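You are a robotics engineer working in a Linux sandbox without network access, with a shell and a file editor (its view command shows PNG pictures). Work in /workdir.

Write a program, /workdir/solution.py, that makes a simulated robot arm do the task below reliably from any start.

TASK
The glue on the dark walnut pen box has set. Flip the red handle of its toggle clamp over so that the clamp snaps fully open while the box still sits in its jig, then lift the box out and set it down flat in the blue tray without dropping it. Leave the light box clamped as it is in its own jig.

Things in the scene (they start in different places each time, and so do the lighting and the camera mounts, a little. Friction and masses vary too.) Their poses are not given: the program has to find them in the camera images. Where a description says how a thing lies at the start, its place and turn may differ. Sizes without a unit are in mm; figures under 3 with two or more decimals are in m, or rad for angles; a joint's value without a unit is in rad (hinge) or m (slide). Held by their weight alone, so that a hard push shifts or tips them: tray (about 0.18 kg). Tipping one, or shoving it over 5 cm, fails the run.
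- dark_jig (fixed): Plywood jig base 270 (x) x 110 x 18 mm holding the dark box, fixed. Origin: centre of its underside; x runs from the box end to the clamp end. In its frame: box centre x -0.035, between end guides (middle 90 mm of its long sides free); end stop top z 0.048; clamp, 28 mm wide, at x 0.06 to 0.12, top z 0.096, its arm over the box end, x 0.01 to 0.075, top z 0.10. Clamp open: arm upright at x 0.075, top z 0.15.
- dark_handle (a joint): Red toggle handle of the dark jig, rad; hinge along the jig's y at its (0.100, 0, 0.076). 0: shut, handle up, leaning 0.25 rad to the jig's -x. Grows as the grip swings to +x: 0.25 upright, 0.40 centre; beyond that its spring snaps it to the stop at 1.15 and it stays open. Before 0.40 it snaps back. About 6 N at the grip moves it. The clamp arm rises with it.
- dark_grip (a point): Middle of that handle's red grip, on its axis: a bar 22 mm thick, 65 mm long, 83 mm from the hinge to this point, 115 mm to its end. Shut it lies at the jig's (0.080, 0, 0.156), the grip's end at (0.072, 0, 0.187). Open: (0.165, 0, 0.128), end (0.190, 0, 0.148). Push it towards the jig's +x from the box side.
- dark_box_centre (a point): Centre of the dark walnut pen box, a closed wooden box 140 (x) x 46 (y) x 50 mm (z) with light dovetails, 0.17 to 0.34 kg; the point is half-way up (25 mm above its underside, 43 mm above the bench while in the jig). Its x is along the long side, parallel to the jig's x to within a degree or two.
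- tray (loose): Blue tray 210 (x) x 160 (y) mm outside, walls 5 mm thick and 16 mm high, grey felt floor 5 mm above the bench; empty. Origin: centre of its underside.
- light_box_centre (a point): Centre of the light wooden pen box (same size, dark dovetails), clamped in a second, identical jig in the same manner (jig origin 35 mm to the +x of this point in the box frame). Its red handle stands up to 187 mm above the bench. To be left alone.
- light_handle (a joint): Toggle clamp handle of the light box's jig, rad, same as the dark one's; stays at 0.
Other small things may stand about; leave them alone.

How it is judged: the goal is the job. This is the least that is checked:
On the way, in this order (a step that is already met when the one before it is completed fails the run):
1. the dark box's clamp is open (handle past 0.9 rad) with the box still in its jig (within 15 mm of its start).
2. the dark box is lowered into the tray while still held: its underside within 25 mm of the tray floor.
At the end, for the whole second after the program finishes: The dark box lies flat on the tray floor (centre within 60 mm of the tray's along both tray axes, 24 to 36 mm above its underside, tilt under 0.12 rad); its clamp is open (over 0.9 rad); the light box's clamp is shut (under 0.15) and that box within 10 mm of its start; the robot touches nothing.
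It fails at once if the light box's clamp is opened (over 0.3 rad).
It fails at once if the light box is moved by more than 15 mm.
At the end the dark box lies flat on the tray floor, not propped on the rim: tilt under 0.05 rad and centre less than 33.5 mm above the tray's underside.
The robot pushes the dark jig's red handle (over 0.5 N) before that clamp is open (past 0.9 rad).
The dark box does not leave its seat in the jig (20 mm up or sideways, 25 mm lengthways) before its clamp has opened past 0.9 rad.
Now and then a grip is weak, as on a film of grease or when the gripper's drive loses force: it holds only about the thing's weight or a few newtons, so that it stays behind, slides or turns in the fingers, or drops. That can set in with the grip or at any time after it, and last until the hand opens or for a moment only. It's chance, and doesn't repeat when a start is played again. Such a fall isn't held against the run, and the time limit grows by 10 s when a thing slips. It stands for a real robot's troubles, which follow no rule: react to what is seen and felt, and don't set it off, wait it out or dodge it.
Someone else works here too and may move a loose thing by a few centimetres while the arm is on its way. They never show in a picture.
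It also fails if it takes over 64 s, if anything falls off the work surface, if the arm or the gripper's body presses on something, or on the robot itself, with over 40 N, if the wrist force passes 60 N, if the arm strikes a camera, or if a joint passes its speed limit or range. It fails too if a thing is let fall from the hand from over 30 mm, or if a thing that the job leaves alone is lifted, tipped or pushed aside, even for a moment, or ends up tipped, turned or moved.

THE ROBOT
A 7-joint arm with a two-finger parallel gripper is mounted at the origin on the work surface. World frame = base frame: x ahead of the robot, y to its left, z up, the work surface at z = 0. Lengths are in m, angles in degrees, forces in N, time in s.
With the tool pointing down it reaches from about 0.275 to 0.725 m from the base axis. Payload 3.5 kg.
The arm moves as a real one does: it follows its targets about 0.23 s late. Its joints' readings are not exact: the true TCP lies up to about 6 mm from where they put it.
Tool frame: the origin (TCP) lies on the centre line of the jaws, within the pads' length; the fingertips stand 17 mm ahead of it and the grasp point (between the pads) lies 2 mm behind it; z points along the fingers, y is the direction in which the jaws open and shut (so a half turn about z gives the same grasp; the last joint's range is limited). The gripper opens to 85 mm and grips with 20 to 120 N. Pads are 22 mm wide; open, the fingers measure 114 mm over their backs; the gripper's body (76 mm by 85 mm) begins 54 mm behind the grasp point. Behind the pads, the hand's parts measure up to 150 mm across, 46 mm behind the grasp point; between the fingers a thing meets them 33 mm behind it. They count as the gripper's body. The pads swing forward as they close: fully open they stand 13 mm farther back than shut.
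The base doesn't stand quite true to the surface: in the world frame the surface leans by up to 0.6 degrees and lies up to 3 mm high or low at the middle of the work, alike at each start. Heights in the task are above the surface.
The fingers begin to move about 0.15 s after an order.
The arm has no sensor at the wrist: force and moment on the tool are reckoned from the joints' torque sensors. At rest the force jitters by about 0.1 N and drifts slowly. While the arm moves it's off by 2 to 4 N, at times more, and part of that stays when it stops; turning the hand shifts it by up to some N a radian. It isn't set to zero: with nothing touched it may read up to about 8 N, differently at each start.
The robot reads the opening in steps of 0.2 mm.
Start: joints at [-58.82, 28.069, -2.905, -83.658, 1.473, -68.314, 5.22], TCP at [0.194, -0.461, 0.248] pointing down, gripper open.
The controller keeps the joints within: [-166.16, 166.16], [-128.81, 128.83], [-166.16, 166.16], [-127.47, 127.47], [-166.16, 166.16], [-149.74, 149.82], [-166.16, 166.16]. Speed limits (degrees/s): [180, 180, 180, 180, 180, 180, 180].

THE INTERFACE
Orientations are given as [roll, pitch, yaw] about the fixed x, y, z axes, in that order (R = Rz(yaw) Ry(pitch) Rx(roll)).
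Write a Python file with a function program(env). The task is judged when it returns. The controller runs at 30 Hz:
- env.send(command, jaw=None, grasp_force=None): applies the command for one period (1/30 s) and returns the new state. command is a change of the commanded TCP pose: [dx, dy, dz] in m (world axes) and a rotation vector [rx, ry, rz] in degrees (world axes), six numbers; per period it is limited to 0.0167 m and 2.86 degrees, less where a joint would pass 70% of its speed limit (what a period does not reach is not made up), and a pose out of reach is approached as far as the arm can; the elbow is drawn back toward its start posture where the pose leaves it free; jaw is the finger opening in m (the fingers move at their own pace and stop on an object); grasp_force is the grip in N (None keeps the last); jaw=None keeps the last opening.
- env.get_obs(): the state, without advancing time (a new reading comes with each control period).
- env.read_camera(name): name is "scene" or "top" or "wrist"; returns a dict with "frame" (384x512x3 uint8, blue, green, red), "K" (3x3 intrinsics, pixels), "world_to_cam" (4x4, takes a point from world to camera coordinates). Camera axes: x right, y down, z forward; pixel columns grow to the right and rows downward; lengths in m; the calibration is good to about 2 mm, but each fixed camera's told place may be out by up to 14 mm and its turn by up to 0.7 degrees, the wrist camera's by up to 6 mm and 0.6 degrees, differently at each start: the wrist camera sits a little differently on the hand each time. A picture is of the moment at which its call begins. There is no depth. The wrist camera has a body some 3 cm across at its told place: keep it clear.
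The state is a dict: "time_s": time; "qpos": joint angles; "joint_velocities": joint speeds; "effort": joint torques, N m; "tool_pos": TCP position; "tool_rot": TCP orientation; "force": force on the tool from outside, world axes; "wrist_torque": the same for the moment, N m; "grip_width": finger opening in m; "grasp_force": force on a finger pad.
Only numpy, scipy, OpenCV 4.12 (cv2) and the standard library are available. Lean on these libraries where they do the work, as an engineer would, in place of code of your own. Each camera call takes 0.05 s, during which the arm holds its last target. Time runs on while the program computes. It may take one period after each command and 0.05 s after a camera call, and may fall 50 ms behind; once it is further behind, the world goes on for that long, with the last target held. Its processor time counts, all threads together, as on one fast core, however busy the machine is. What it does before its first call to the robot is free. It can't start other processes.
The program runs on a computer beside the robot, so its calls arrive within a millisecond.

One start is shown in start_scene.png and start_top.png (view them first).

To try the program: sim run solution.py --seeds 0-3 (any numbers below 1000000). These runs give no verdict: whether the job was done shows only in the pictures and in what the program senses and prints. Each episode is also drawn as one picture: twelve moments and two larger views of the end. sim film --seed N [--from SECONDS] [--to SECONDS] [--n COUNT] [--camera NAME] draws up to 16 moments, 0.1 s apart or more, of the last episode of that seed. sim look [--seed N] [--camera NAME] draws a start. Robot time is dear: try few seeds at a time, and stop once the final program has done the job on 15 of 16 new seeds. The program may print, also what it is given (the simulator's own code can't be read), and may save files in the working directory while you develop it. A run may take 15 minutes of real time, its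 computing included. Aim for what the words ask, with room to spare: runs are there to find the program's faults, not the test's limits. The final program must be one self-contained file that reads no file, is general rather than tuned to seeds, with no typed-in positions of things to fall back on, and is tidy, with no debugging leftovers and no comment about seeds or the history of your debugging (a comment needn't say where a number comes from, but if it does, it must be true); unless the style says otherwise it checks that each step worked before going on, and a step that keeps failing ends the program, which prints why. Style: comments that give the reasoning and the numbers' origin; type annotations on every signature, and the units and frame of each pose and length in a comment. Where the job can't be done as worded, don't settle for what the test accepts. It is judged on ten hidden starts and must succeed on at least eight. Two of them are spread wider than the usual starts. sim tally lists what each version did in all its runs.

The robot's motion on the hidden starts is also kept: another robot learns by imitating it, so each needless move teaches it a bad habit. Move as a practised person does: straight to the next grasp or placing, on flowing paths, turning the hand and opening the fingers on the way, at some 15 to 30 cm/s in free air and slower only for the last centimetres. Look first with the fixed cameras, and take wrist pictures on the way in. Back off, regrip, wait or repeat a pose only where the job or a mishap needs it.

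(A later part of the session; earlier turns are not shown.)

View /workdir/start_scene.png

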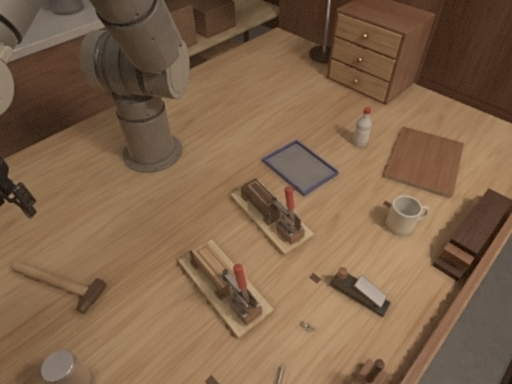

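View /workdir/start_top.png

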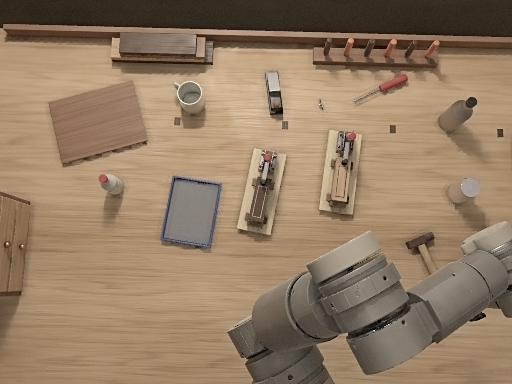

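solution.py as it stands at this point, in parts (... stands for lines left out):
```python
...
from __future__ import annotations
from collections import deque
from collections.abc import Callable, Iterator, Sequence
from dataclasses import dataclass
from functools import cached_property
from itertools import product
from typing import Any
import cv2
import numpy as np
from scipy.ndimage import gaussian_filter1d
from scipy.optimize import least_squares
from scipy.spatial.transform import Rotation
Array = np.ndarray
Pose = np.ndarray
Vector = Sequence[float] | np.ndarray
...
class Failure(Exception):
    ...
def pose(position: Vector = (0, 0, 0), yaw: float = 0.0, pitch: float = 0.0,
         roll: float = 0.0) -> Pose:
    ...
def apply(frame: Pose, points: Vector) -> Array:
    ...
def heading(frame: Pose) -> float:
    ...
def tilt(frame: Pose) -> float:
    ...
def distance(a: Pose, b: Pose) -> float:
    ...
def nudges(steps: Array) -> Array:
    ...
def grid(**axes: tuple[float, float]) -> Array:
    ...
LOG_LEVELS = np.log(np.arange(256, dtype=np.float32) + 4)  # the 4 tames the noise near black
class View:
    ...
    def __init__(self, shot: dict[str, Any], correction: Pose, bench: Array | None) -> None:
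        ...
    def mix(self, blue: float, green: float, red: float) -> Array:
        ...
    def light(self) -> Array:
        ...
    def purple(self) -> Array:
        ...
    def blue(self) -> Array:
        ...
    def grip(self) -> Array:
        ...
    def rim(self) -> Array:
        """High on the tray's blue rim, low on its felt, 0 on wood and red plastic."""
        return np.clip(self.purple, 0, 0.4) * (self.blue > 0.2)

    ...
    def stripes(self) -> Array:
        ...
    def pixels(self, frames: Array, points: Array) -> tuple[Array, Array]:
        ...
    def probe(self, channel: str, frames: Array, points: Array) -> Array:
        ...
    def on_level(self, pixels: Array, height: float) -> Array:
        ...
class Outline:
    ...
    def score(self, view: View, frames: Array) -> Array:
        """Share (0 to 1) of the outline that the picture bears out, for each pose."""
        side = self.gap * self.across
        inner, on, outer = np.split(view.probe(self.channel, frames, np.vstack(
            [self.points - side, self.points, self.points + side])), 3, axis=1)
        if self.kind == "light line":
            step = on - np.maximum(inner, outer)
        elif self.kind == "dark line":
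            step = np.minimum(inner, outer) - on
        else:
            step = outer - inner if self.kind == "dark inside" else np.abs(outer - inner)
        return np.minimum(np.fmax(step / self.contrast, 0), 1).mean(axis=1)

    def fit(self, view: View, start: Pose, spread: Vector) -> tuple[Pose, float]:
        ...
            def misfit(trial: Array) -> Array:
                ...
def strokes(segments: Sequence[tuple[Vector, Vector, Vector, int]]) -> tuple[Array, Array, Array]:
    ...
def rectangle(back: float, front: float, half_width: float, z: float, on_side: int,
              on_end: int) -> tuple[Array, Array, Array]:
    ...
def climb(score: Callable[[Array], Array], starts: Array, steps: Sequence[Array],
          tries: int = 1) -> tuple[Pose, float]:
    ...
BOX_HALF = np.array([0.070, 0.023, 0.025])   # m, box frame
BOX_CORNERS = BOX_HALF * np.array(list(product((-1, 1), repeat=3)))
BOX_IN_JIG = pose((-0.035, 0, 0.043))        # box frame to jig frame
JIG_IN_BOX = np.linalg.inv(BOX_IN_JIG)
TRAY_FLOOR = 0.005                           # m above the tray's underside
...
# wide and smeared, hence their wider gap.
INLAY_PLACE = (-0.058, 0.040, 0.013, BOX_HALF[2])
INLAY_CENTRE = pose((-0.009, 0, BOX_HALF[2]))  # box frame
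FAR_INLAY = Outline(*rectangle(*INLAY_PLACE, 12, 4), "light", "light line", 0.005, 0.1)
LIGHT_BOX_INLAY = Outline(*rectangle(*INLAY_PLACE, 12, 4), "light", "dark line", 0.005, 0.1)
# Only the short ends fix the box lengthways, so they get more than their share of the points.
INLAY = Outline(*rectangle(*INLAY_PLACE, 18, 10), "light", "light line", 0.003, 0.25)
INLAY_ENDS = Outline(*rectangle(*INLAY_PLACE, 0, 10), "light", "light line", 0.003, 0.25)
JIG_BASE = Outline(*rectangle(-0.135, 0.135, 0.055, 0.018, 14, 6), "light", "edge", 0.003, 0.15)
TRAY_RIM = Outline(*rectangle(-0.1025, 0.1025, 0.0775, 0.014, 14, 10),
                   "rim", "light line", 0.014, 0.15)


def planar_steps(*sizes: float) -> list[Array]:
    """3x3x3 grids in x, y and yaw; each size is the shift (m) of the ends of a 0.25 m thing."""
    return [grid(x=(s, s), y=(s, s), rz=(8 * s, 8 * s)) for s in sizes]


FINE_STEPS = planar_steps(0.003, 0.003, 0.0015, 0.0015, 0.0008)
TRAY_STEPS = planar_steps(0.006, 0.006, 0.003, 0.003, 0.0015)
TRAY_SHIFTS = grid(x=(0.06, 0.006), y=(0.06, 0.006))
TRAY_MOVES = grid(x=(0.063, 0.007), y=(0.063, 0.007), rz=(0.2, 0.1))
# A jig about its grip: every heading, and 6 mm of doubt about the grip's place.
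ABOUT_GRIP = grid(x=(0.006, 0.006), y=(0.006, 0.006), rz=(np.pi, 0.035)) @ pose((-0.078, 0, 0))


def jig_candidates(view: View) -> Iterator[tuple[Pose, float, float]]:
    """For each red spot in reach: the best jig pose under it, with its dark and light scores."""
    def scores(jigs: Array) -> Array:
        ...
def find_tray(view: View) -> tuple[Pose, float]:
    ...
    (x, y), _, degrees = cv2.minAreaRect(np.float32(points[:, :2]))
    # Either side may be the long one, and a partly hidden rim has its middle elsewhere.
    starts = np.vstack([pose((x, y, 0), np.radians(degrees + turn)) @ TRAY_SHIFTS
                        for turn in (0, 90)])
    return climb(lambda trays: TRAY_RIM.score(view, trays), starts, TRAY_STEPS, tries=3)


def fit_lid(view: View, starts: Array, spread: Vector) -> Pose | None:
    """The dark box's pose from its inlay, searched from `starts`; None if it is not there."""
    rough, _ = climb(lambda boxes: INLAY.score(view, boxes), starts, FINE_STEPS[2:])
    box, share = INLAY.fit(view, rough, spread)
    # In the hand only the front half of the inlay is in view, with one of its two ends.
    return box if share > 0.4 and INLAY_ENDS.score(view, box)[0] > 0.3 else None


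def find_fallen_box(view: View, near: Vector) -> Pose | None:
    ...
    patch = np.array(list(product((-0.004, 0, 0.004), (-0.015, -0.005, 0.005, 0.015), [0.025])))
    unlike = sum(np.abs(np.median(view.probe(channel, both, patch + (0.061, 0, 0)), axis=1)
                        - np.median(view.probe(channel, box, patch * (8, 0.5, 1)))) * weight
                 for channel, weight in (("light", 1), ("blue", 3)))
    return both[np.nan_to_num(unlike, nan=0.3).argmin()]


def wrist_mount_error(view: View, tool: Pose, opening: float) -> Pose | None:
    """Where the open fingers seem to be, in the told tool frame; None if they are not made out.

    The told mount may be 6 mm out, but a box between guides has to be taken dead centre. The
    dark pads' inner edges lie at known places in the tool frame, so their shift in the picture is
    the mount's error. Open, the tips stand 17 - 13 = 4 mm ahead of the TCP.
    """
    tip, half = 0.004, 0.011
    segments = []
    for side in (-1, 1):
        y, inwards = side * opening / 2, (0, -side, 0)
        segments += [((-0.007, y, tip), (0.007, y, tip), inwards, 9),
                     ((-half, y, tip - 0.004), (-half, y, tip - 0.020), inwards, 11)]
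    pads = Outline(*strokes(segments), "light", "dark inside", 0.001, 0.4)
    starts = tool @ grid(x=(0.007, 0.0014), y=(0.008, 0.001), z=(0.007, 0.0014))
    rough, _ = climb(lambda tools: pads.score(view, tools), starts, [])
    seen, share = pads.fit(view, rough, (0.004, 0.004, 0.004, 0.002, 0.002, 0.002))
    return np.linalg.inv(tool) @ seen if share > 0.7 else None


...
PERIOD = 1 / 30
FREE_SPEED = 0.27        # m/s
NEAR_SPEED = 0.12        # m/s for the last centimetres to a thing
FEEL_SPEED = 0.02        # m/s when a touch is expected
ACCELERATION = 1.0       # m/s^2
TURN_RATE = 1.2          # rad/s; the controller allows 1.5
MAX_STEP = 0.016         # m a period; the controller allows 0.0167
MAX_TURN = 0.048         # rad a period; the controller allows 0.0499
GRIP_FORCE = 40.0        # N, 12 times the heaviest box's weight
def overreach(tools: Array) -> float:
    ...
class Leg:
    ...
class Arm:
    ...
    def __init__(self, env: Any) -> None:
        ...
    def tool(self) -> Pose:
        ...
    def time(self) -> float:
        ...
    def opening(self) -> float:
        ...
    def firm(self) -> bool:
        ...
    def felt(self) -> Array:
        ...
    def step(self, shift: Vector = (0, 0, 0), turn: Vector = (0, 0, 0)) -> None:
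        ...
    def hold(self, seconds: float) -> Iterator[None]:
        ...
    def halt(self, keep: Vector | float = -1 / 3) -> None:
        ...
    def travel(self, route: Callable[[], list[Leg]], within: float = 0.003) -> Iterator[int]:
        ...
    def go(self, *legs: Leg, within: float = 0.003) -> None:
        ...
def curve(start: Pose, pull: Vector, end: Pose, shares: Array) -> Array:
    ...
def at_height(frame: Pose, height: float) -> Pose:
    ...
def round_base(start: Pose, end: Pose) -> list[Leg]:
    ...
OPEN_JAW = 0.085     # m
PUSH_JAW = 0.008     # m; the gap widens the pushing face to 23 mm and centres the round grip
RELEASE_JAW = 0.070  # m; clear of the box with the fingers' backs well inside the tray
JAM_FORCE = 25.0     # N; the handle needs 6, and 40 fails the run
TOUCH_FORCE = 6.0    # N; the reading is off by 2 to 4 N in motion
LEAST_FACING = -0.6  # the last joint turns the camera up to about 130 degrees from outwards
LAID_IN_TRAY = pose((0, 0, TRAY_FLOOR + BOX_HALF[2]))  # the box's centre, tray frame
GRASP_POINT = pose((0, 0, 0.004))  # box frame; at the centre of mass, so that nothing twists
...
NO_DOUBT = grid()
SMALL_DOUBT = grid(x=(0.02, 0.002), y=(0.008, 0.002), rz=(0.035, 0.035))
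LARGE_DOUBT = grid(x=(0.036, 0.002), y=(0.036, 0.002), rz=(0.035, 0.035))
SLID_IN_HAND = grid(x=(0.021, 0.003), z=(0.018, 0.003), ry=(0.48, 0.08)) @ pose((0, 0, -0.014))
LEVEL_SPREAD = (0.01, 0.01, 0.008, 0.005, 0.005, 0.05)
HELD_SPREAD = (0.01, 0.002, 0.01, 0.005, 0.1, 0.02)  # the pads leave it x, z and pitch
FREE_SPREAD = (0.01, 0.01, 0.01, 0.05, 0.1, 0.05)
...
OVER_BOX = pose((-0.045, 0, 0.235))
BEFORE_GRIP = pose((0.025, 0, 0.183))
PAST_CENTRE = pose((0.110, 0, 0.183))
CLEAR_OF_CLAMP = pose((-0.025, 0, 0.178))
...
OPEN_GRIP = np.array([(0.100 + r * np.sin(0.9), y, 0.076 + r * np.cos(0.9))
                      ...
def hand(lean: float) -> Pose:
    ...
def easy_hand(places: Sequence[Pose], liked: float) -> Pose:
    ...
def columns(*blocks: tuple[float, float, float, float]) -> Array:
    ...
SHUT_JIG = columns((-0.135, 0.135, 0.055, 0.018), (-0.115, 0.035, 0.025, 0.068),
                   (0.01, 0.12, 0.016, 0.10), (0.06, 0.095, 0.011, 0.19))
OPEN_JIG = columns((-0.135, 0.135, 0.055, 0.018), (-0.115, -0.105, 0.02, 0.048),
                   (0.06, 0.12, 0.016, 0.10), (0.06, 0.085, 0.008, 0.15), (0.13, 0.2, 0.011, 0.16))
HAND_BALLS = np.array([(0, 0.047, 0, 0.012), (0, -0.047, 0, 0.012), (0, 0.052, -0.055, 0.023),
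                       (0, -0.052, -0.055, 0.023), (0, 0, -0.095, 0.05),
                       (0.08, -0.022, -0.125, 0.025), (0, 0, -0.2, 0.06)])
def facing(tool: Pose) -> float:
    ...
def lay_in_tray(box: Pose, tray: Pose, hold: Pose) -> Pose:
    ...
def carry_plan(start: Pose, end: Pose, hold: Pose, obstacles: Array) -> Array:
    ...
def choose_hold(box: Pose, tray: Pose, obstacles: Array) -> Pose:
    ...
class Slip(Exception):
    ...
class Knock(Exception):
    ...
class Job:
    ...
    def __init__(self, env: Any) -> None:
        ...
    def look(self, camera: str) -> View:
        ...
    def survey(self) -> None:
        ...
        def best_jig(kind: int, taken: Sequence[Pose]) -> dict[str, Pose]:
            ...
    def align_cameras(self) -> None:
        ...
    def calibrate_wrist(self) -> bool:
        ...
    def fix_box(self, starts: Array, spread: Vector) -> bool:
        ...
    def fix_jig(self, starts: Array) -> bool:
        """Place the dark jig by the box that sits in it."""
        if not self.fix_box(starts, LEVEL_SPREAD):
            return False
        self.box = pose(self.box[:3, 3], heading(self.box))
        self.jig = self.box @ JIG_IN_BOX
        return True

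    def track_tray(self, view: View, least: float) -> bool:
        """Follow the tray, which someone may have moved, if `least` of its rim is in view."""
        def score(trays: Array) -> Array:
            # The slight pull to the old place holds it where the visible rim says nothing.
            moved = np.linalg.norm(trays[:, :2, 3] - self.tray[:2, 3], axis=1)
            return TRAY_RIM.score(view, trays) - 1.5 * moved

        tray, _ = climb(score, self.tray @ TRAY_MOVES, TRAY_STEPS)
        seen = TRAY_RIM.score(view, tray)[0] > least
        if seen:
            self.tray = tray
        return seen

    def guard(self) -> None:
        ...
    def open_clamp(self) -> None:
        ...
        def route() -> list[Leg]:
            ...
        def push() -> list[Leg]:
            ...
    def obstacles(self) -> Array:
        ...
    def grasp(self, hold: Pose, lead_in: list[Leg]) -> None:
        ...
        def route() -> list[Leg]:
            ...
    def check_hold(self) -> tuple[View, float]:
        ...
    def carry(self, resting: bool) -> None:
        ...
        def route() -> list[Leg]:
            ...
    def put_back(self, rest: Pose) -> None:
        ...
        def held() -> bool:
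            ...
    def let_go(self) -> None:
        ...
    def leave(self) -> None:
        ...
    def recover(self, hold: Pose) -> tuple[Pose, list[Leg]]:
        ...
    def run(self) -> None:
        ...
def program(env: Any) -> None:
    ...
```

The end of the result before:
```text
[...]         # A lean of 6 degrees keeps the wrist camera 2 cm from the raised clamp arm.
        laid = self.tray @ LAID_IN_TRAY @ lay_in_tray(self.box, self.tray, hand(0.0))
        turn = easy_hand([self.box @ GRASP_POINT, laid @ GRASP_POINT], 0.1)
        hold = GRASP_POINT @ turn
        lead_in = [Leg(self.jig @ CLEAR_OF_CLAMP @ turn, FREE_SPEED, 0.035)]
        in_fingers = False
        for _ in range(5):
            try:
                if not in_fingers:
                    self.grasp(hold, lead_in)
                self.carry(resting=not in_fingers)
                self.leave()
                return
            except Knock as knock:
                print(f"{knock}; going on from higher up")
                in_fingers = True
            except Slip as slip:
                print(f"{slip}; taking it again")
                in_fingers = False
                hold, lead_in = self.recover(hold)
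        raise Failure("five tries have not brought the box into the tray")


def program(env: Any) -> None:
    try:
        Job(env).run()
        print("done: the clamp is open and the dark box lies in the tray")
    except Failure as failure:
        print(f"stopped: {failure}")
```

```bash
cd /workdir; python3 - <<'E'
s=open('solution.py').read()
def rep(a,b,n=1):
    global s
    assert a in s,a
    s=s.replace(a,b) if n==0 else s.replace(a,b,n)
def cut(a,b,new):
    global s
    i=s.index(a); j=s.index(b,i) if b else len(s); s=s[:i]+new+s[j:]

# --- tray
rep('''        """High on the tray's blue rim, low on its felt, 0 on wood and red plastic."""
        return np.clip(self.purple, 0, 0.4) * (self.blue > 0.2)
''','''        """High on the tray's blue rim, low on its felt, 0 on wood, red plastic and black."""
        return np.clip(self.purple, 0, 0.4) * ((self.blue > 0.2) & (self.log[..., 0] > np.log(40)))

    @cached_property
    def bare(self) -> Array:
        """Low on walnut, high on the lighter bench and plywood and on the bluer tray."""
        return np.maximum(np.minimum(self.light, 0), 3 * np.minimum(self.blue - 0.3, 0))
''')
rep("step = on - np.maximum(inner, outer)","step = on - np.fmax(inner, outer)  # fmax: one side may lie outside the picture")
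cut("    def track_tray","    def guard",'''    def track_tray(self, view: View, least: float) -> None:
        """Follow the tray, which someone may have moved, if `least` of its rim is in view."""
        def score(trays: Array) -> Array:
            # The slight pull to the old place holds it where the visible rim says nothing.
            moved = np.linalg.norm(trays[:, :2, 3] - self.tray[:2, 3], axis=1)
            return TRAY_RIM.score(view, trays) - 2 * moved

        tray, _ = climb(score, self.tray @ TRAY_MOVES, TRAY_STEPS, tries=3)
        if TRAY_RIM.score(view, tray)[0] > least:
            self.tray = tray

''')
# --- blur
rep('''INLAY_ENDS = Outline(*rectangle(*INLAY_PLACE, 0, 10), "light", "light line", 0.003, 0.25)
''','''# Passing over it at speed, the wrist camera smears the line to some 7 mm in dim light.
SMEARED_INLAY = Outline(*rectangle(*INLAY_PLACE, 18, 10), "light", "light line", 0.005, 0.15)
INLAY_ENDS = Outline(*rectangle(*INLAY_PLACE, 0, 10), "light", "light line", 0.005, 0.15)
ANY_FACE = Outline(*rectangle(-0.07, 0.07, 0.024, 0.024, 12, 4), "bare", "dark inside", 0.009, 0.25)
''')
cut("def fit_lid","def wrist_mount_error",'''def fit_lid(view: View, starts: Array, spread: Vector, inlay: Outline = INLAY) -> Pose | None:
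    """The dark box's pose from its inlay, searched from `starts`; None if it is not there."""
    rough, _ = climb(lambda boxes: inlay.score(view, boxes), starts, FINE_STEPS[2:])
    box, share = inlay.fit(view, rough, spread)
    # In the hand only the front half of the inlay is in view, with one of its two ends.
    return box if share > 0.4 and INLAY_ENDS.score(view, box)[0] > 0.3 else None


def find_lid(view: View, near: Pose) -> Pose | None:
    """The dark box, lid up but perhaps propped, about `near`, a pose on the bench's surface."""
    # Rough places for the inlay's centre, taken to be at the height of a box in the tray.
    inlays = near @ pose((0, 0, 0.055)) @ ANYWHERE_NEAR
    to_box = np.linalg.inv(INLAY_CENTRE)
    scores = np.nan_to_num(view.probe("stripes", inlays @ to_box, FAR_INLAY.points)).mean(axis=1)
    eye = np.linalg.inv(view.world_to_cam)[:3, 3]
    wobble = grid(x=(0.012, 0.003), y=(0.008, 0.002), rz=(0.09, 0.03)) @ to_box
    roughs = []
    for _ in range(3):
        inlay = inlays[scores.argmax()]
        scores[np.linalg.norm(inlays[:, :3, 3] - inlay[:3, 3], axis=1) < 0.03] = 0
        # It may lie higher up along the same ray, on a rim or a jig, and slope either way.
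        for share, pitch in product((0.0, 0.1, 0.2), (0.0, -0.3, 0.3)):
            centre = pose(share * (eye - inlay[:3, 3])) @ inlay @ pose(pitch=pitch)
            rough, score = climb(lambda boxes: INLAY.score(view, boxes), centre @ wobble, [])
            roughs.append((score - 0.3 * abs(pitch), rough))
    fits = [INLAY.fit(view, rough, (0.02, 0.02, 0.03, 0.05, 0.2, 0.1))
            for _, rough in sorted(roughs, key=lambda rough: -rough[0])[:6]]
    # Slopes that mirror each other about the line of sight look much alike: take the lesser.
    box, share = max(fits, key=lambda fit: fit[1] - 0.4 * tilt(fit[0]))
    if share < 0.6 or INLAY.score(view, box)[0] < 0.55:
        return None

    # The inlay looks the same both ways round, but the lid reaches 30 mm beyond its front end
    # and only 12 mm beyond the other. Right way round, the lid's colour goes on into a patch there.
    both = np.array([box, box @ INLAY_CENTRE @ pose(yaw=np.pi) @ to_box])
    patch = np.array(list(product((-0.003, 0, 0.003), np.linspace(-0.018, 0.018, 7), [0.025])))
    steps = np.zeros(2)
    for channel, weight in (("light", 1), ("blue", 3)):
        within, beyond = (np.median(view.probe(channel, both, patch + (x, 0, 0)), axis=1)
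                          for x in (0.046, 0.063))
        steps += weight * np.nan_to_num(np.abs(beyond - within), nan=0.1)
    return both[steps.argmin()]


def find_rolled_box(view: View, near: Pose) -> Pose | None:
    """The dark box with no inlay showing, by its outline, as if it lay flat about `near`."""
    box, score = climb(lambda boxes: ANY_FACE.score(view, boxes),
                       near @ pose((0, 0, 0.028)) @ ANYWHERE_NEAR, FINE_STEPS, tries=3)
    return box if score > 0.7 else None


''')
rep('''# A jig about its grip''','''ANYWHERE_NEAR = grid(x=(0.135, 0.009), y=(0.135, 0.009), rz=(np.pi / 2, 0.13))
# A jig about its grip''')
open('solution.py','w').write(s)
E
cat > t13.py <<'E'
from solution import *
import solution,pickle,glob,time
np.set_printoptions(precision=1,suppress=True,linewidth=170)
def load(f):
    d=pickle.load(open(f,'rb')); S=d['shots']; W=[i for i,s in enumerate(S) if s[0]=='wrist']
    o=d['log'][0][1]; r=np.radians(o['tool_rot']); M=S[W[0]][2]['world_to_cam']@pose(o['tool_pos'],r[2],r[1],r[0])
    b0=View(S[W[0]][2],np.eye(4),None).bench; out=[]
    for i in W[1:]:
        n,t,sh,st=S[i]; T=np.linalg.inv(sh['world_to_cam'])@M
        out.append((t,View(sh,T@st['mount']@np.linalg.inv(T),b0),T,st))
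    return out
def show(b): return None if b is None else (b[:3,3]*1e3,Rotation.from_matrix(b[:3,:3]).as_euler('xyz',True))
if __name__=='__main__':
  for f in sorted(glob.glob('data/r_*')):
    L=load(f); print(f)
    ref=[x for x in L if x[2][2,3]<.09]
    if not ref: continue
    true=ref[0][3]['box'] if False else None
    # approach fixes
    k=[i for i,x in enumerate(L) if x[2][2,3]<.09][0]; B=L[k-1][3]['box']
    for j,(t,v,T,st) in enumerate(L[:2]):
        r=[]
        for O in(INLAY,SMEARED_INLAY):
            b=fit_lid(v,st['box']@(SMALL_DOUBT if j else LARGE_DOUBT),LEVEL_SPREAD,O)
            r.append(None if b is None else (np.linalg.inv(B)@b)[:3,3]*1e3)
        print('   fix',r,end='')
    print()
    # tray
    fin=L[-1]
    class J: pass
    j=J(); j.tray=fin[3]['tray']; Job.track_tray(j,fin[1],.2); TR=j.tray
    for t,v,T,st in L[k+1:-1][-2:]:
        j.tray=st['tray']; Job.track_tray(j,v,.2); print('   tray',(st['tray']-TR)[:2,3]*1e3,'->',(j.tray-TR)[:2,3]*1e3,'%.2f'%TRAY_RIM.score(v,j.tray)[0],end='')
    near=pose((*fin[3]['box'][:2,3]+.02,0))
    print('\n   lid',show(find_lid(fin[1],near)),'rolled',show(find_rolled_box(fin[1],near)))
E
OPENBLAS_NUM_THREADS=1 python3 t13.py
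```

```text
data/r_352_366.pkl
   fix [array([ 0.6,  2.4, -4.9]), array([ 2. ,  1.2, -2.1])]   fix [array([-0., -0., -0.]), array([-0.4,  0.1, -1.3])]

   lid None rolled (array([321.6, 363.7,  28. ]), array([ 0. ,  0. , -9.9]))
data/r_370_364.pkl
data/r_429_-298.pkl
   fix [array([0.2, 0.3, 1.3]), array([0.2, 0.3, 1.9])]   fix [array([-0., -0.,  0.]), array([0.1, 0. , 0.4])]
   tray [ 4.6 -1.7] -> [ 7.6 -1.9] 0.39   tray [ 5.6 -1.8] -> [-0.5 -1.9] 0.60
   lid (array([672.6, 251. ,  36. ]), array([ 0.4, -0.7, -5.1])) rolled (array([666.6, 246.7,  28. ]), array([ 0. ,  0. , -5.8]))
data/r_435_351.pkl
   fix [array([ 0.7, -0.1,  1.1]), array([ 0.8, -0.3,  1.8])]   fix [array([-0., -0., -0.]), array([-0.1, -0.1,  0. ])]
   tray [-13.4  15.2] -> [-10.7  -0.3] 0.50   tray [-13.4  15.2] -> [-21.5   1. ] 0.46
   lid None rolled None
data/r_445_250.pkl
   fix [array([0.5, 0.2, 1.1]), array([ 0.5, -0. ,  1.8])]   fix [array([ 0.,  0., -0.]), array([-0.1, -0. ,  0.4])]
   tray [ 1.3 -3.1] -> [ 1.3 -3.1] 0.00   tray [ 1.3 -3.1] -> [ 1.3 -3.1] 0.00
   lid None rolled (array([ 487.6, -144.1,   28. ]), array([  0. ,   0. , -10.2]))
data/r_461_-327.pkl
   fix [array([0.1, 0.1, 0.6]), array([-0. ,  0. ,  0.4])]   fix [array([-0. , -0. , -0.1]), array([-0.1, -0.1, -0.5])]
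   tray [-2.8 -8.3] -> [ 2.7 -2. ] 0.56   tray [-1.9 -2.8] -> [-0.4  1.1] 0.66
   lid (array([390.6, 287.2,  33.2]), array([ 0.2, -0.6, -9. ])) rolled (array([394.7, 285.4,  28. ]), array([ 0. ,  0. , -8.8]))
data/r_467_-90.pkl
   fix [array([ 0.3, -0.7,  1. ]), array([ 0.2, -0.6,  0.4])]   fix [array([-0.,  0.,  0.]), array([-0.3,  0.1, -0.8])]
   tray [4. 0.] -> [-3.  6.] 0.28   tray [4. 0.] -> [-0.   1.5] 0.65
   lid (array([ 470.7, -257.8,   31.9]), array([-0.1, -0.1, -0.4])) rolled (array([ 475. , -258.4,   28. ]), array([ 0. ,  0. , -0.4]))
data/r_476_193.pkl
   fix [array([0.3, 0.1, 0.6]), array([0.1, 0.3, 0. ])]   fix [array([ 0., -0., -0.]), array([-0.1, -0. , -0.2])]
   tray [ 4.2 -3.5] -> [ 7.2 -3.7] 0.58   tray [ 5.7 -3.6] -> [-2.7 -2.9] 0.73
   lid (array([ 537.1, -300.9,   31.8]), array([-0.2,  0.1, -4.2])) rolled (array([ 541.1, -304.9,   28. ]), array([ 0. ,  0. , -4.3]))
data/r_479_8.pkl
   fix [array([-1. , -1.5,  1.7]), array([-1.2,  0.4,  1.3])]   fix [array([-0., -0., -0.]), array([-0.6, -0. , -0.1])]
   tray [ 8.  -1.7] -> [-1.2  7.3] 0.26   tray [-6.  -1.4] -> [-3. -0.] 0.60
   lid (array([ 378.2, -207.8,   32.7]), array([-0. , -1.4, -1.4])) rolled (array([ 380. , -203.4,   28. ]), array([0., 0., 3.]))
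data/r_485_-273.pkl
   fix [array([-0.1, -0.3,  0.1]), array([-0. , -0.2, -0. ])]   fix [array([-0.1,  0. , -0.6]), array([-0.3,  0.2, -1.5])]
   tray [-1.5  0.2] -> [3.  0.7] 0.42   tray [4.  0.1] -> [-1.5 -4.5] 0.65
   lid None rolled None
data/r_489_323.pkl
   fix [array([0.5, 0. , 0.6]), array([ 0.8, -0.5,  2.3])]   fix [array([-0.,  0.,  0.]), array([ 0.1, -0. ,  0.7])]
   tray [2.9 4.3] -> [4.6 3.8] 0.32   tray [-5.5 -0.8] -> [-3.1  1.2] 0.65
   lid (array([ 617.5, -169.3,   33.9]), array([-0.4, -1.1,  8.2])) rolled (array([ 613.9, -177.9,   28. ]), array([0. , 0. , 7.1]))
data/r_491_280.pkl
   fix [array([ 0.6, -0.1,  0.4]), array([ 0.7, -0.3,  0.8])]   fix [array([0., 0., 0.]), array([ 0.1, -0.1,  0.5])]
   tray [-11.6  -1.5] -> [-11.7 -12.6] 0.54   tray [-11.  -11.1] -> [-4.1  0.5] 0.64
   lid (array([ 582.5, -312.5,   34.7]), array([ 0.1, -1.6, -7.6])) rolled (array([ 576.7, -309.2,   28. ]), array([ 0. ,  0. , -7.1]))
data/r_494_309.pkl
   fix [array([0.3, 0.3, 1.5]), array([0.2, 0.3, 1.7])]   fix [array([ 0. , -0. ,  0.1]), array([-0.1,  0. ,  0.1])]
   tray [0. 0.] -> [0. 0.] 0.00   tray [0. 0.] -> [0. 0.] 0.00
   lid None rolled (array([429.8,  15.5,  28. ]), array([ 0. ,  0. , 30.1]))
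data/r_503_-304.pkl
   fix [array([ 0.2, -0.4,  0.8]), array([ 0.3, -0.4,  1.3])]   fix [array([ 0.,  0., -0.]), array([0.1, 0. , 0.2])]
   tray [-2.9 -2.7] -> [-2.8  0.3] 0.64   tray [-2.9 -2.7] -> [-1.1  0.2] 0.69
   lid (array([568.2, -14.2,  33.8]), array([ 0.3, -0.5, -7.1])) rolled None
data/r_523_68.pkl
   fix [array([-0. , -0.2,  1.2]), array([-0.1, -0.3,  1.2])]   fix [array([0.1, 0. , 0.2]), array([ 0. , -0.1,  0.4])]
   tray [ 4.4 -1.4] -> [2.7 0.5] 0.29   tray [ 2.  -4.5] -> [-0.6 -3.1] 0.63
   lid (array([ 581.3, -182.2,   34.1]), array([ 0.2, -0.7, -0.1])) rolled (array([ 574.1, -187.8,   28. ]), array([ 0. ,  0. , -0.4]))
data/r_526_-6.pkl
   fix [array([ 0.7, -0.5,  1.1]), array([ 0.7, -0.4,  1.1])]   fix [array([-0., -0.,  0.]), array([ 0.1, -0. ,  0.2])]
   tray [ 6.7 -1.1] -> [-7.4  0.2] 0.48   tray [11.4 -3.4] -> [-2.9 -1.8] 0.64
   lid (array([ 579.7, -290.4,   32.8]), array([ 0.2, -0.4,  5.9])) rolled (array([ 573.2, -288.5,   28. ]), array([0. , 0. , 5.1]))
data/r_532_325.pkl
   fix [array([ 0.6, -0.2,  0.5]), array([ 0.6, -0.1,  0.6])]   fix [array([ 0., -0.,  0.]), array([-0. ,  0.1,  0.2])]
   tray [3.2 3.7] -> [ 2.2 -0.6] 0.54   tray [ 5.  -0.1] -> [-5.   0.9] 0.67
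   lid (array([ 641.4, -194.7,   34.4]), array([-0.5, -1. ,  3.8])) rolled (array([ 644.5, -189.8,   28. ]), array([0. , 0. , 3.3]))
data/r_543_-258.pkl
   fix [array([ 0.5, -0.7,  0.6]), array([ 0.5, -0.8,  1.1])]   fix [array([ 0., -0.,  0.]), array([-0.1,  0.1, -0.2])]
   tray [-1.3 -6. ] -> [-2.9 -3.5] 0.52   tray [-4.4 -3.1] -> [-1.5 -1.5] 0.63
   lid (array([503.4,   5.1,  33.8]), array([ 0.1, -1.3,  1.3])) rolled (array([496.1,  -0. ,  28. ]), array([0. , 0. , 0.7]))
data/r_550_-129.pkl
   fix [array([ 0., -0.,  0.]), array([-0.1,  5.3, -0.8])]   fix [array([ 1.7,  2. , -4.8]), array([ 0.5,  1.8, -3.9])]
   tray [ 3.1 -7. ] -> [ 1.2 -4.7] 0.38   tray [11.6 -0.2] -> [-1.  -0.3] 0.64
   lid (array([607.5,  99.5,  36.4]), array([ 0. , -0.8,  6.3])) rolled (array([602.6, 104.4,  28. ]), array([0. , 0. , 6.4]))
data/r_597_153.pkl
   fix [array([1.6, 0.4, 5. ]), array([1.4, 0.7, 4.4])]   fix [array([ 1.1, -0. ,  4.3]), array([0.9, 0.1, 3.8])]
   tray [ 4.5 -8.5] -> [-1.  -0.2] 0.74   tray [-5.4  0.7] -> [-3.6  1.8] 0.62
   lid (array([ 440.3, -351.3,   32.4]), array([  0.2,  -0.8, -12.3])) rolled (array([ 435.1, -355.7,   28. ]), array([  0. ,   0. , -12.1]))
```

```bash
cd /workdir; cat > t14.py <<'E'
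from t13 import *
rows=[]
for f,ks in(('485_-273',[-1]),('435_351',[7,8]),('494_309',[5,8]),('445_250',[5,8]),('503_-304',[-1])):
    L=load(f'data/r_{f}.pkl')
    for k in ks:
        t,v,T,st=L[k]; near=pose((*apply(T,(0.04,0,0))[:2],0))
        b=find_lid(v,near); r,sc=climb(lambda boxes: ANY_FACE.score(v, boxes),near @ pose((0, 0, 0.028)) @ ANYWHERE_NEAR, FINE_STEPS, tries=3)
        print(f,t,show(b),show(r),sc)
        g=lambda x:cv2.cvtColor(np.uint8(np.clip(x,0,255)),8)
        im=np.uint8(np.exp(v.log)-4)
        for u,w in zip(*[a[0] for a in v.pixels(r,ANY_FACE.points)]): cv2.circle(im,(int(u),int(w)),2,(0,255,0),-1)
        rows.append(cv2.resize(np.vstack([im,g(255+v.bare*300),g(100+v.purple*800),g(v.stripes*800)]),None,fx=.5,fy=.5,interpolation=cv2.INTER_AREA))
cv2.imwrite('z.png',np.hstack(rows))
E
OPENBLAS_NUM_THREADS=1 python3 t14.py
```

View /workdir/z.png

```text
485_-273 10.475 None (array([573.1, 304.8,  28. ]), array([  0.,   0., -67.])) 0.5230368375778198
435_351 12.5333 (array([ 608.7, -281.6,   33.2]), array([ 0.2, -0.1, -2.9])) (array([ 605.1, -274.2,   28. ]), array([ 0. ,  0. , -1.7])) 0.8249244093894958
435_351 13.5167 (array([ 608.1, -281.5,   31.7]), array([-0.2,  3.5, -3.2])) (array([ 605.1, -274.2,   28. ]), array([ 0. ,  0. , -2.4])) 0.9469307065010071
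494_309 10.0917 None (array([248.2, 142.7,  28. ]), array([  0. ,   0. , -19.6])) 0.8822302222251892
494_309 13.8417 None (array([429.7,  15.5,  28. ]), array([ 0. ,  0. , 30.2])) 0.9599246382713318
445_250 9.9417 None (array([399.5,  47.4,  28. ]), array([ 0. ,  0. , 43.6])) 0.8970232605934143
445_250 13.7417 None (array([ 486.6, -148.1,   28. ]), array([  0. ,   0. , -10.9])) 0.90625
503_-304 12.75 (array([568.1, -14.4,  33.7]), array([-0.2, -0.4, -7.1])) (array([533.5,  34.2,  28. ]), array([  0. ,   0. , -78.9])) 0.6247026920318604
```

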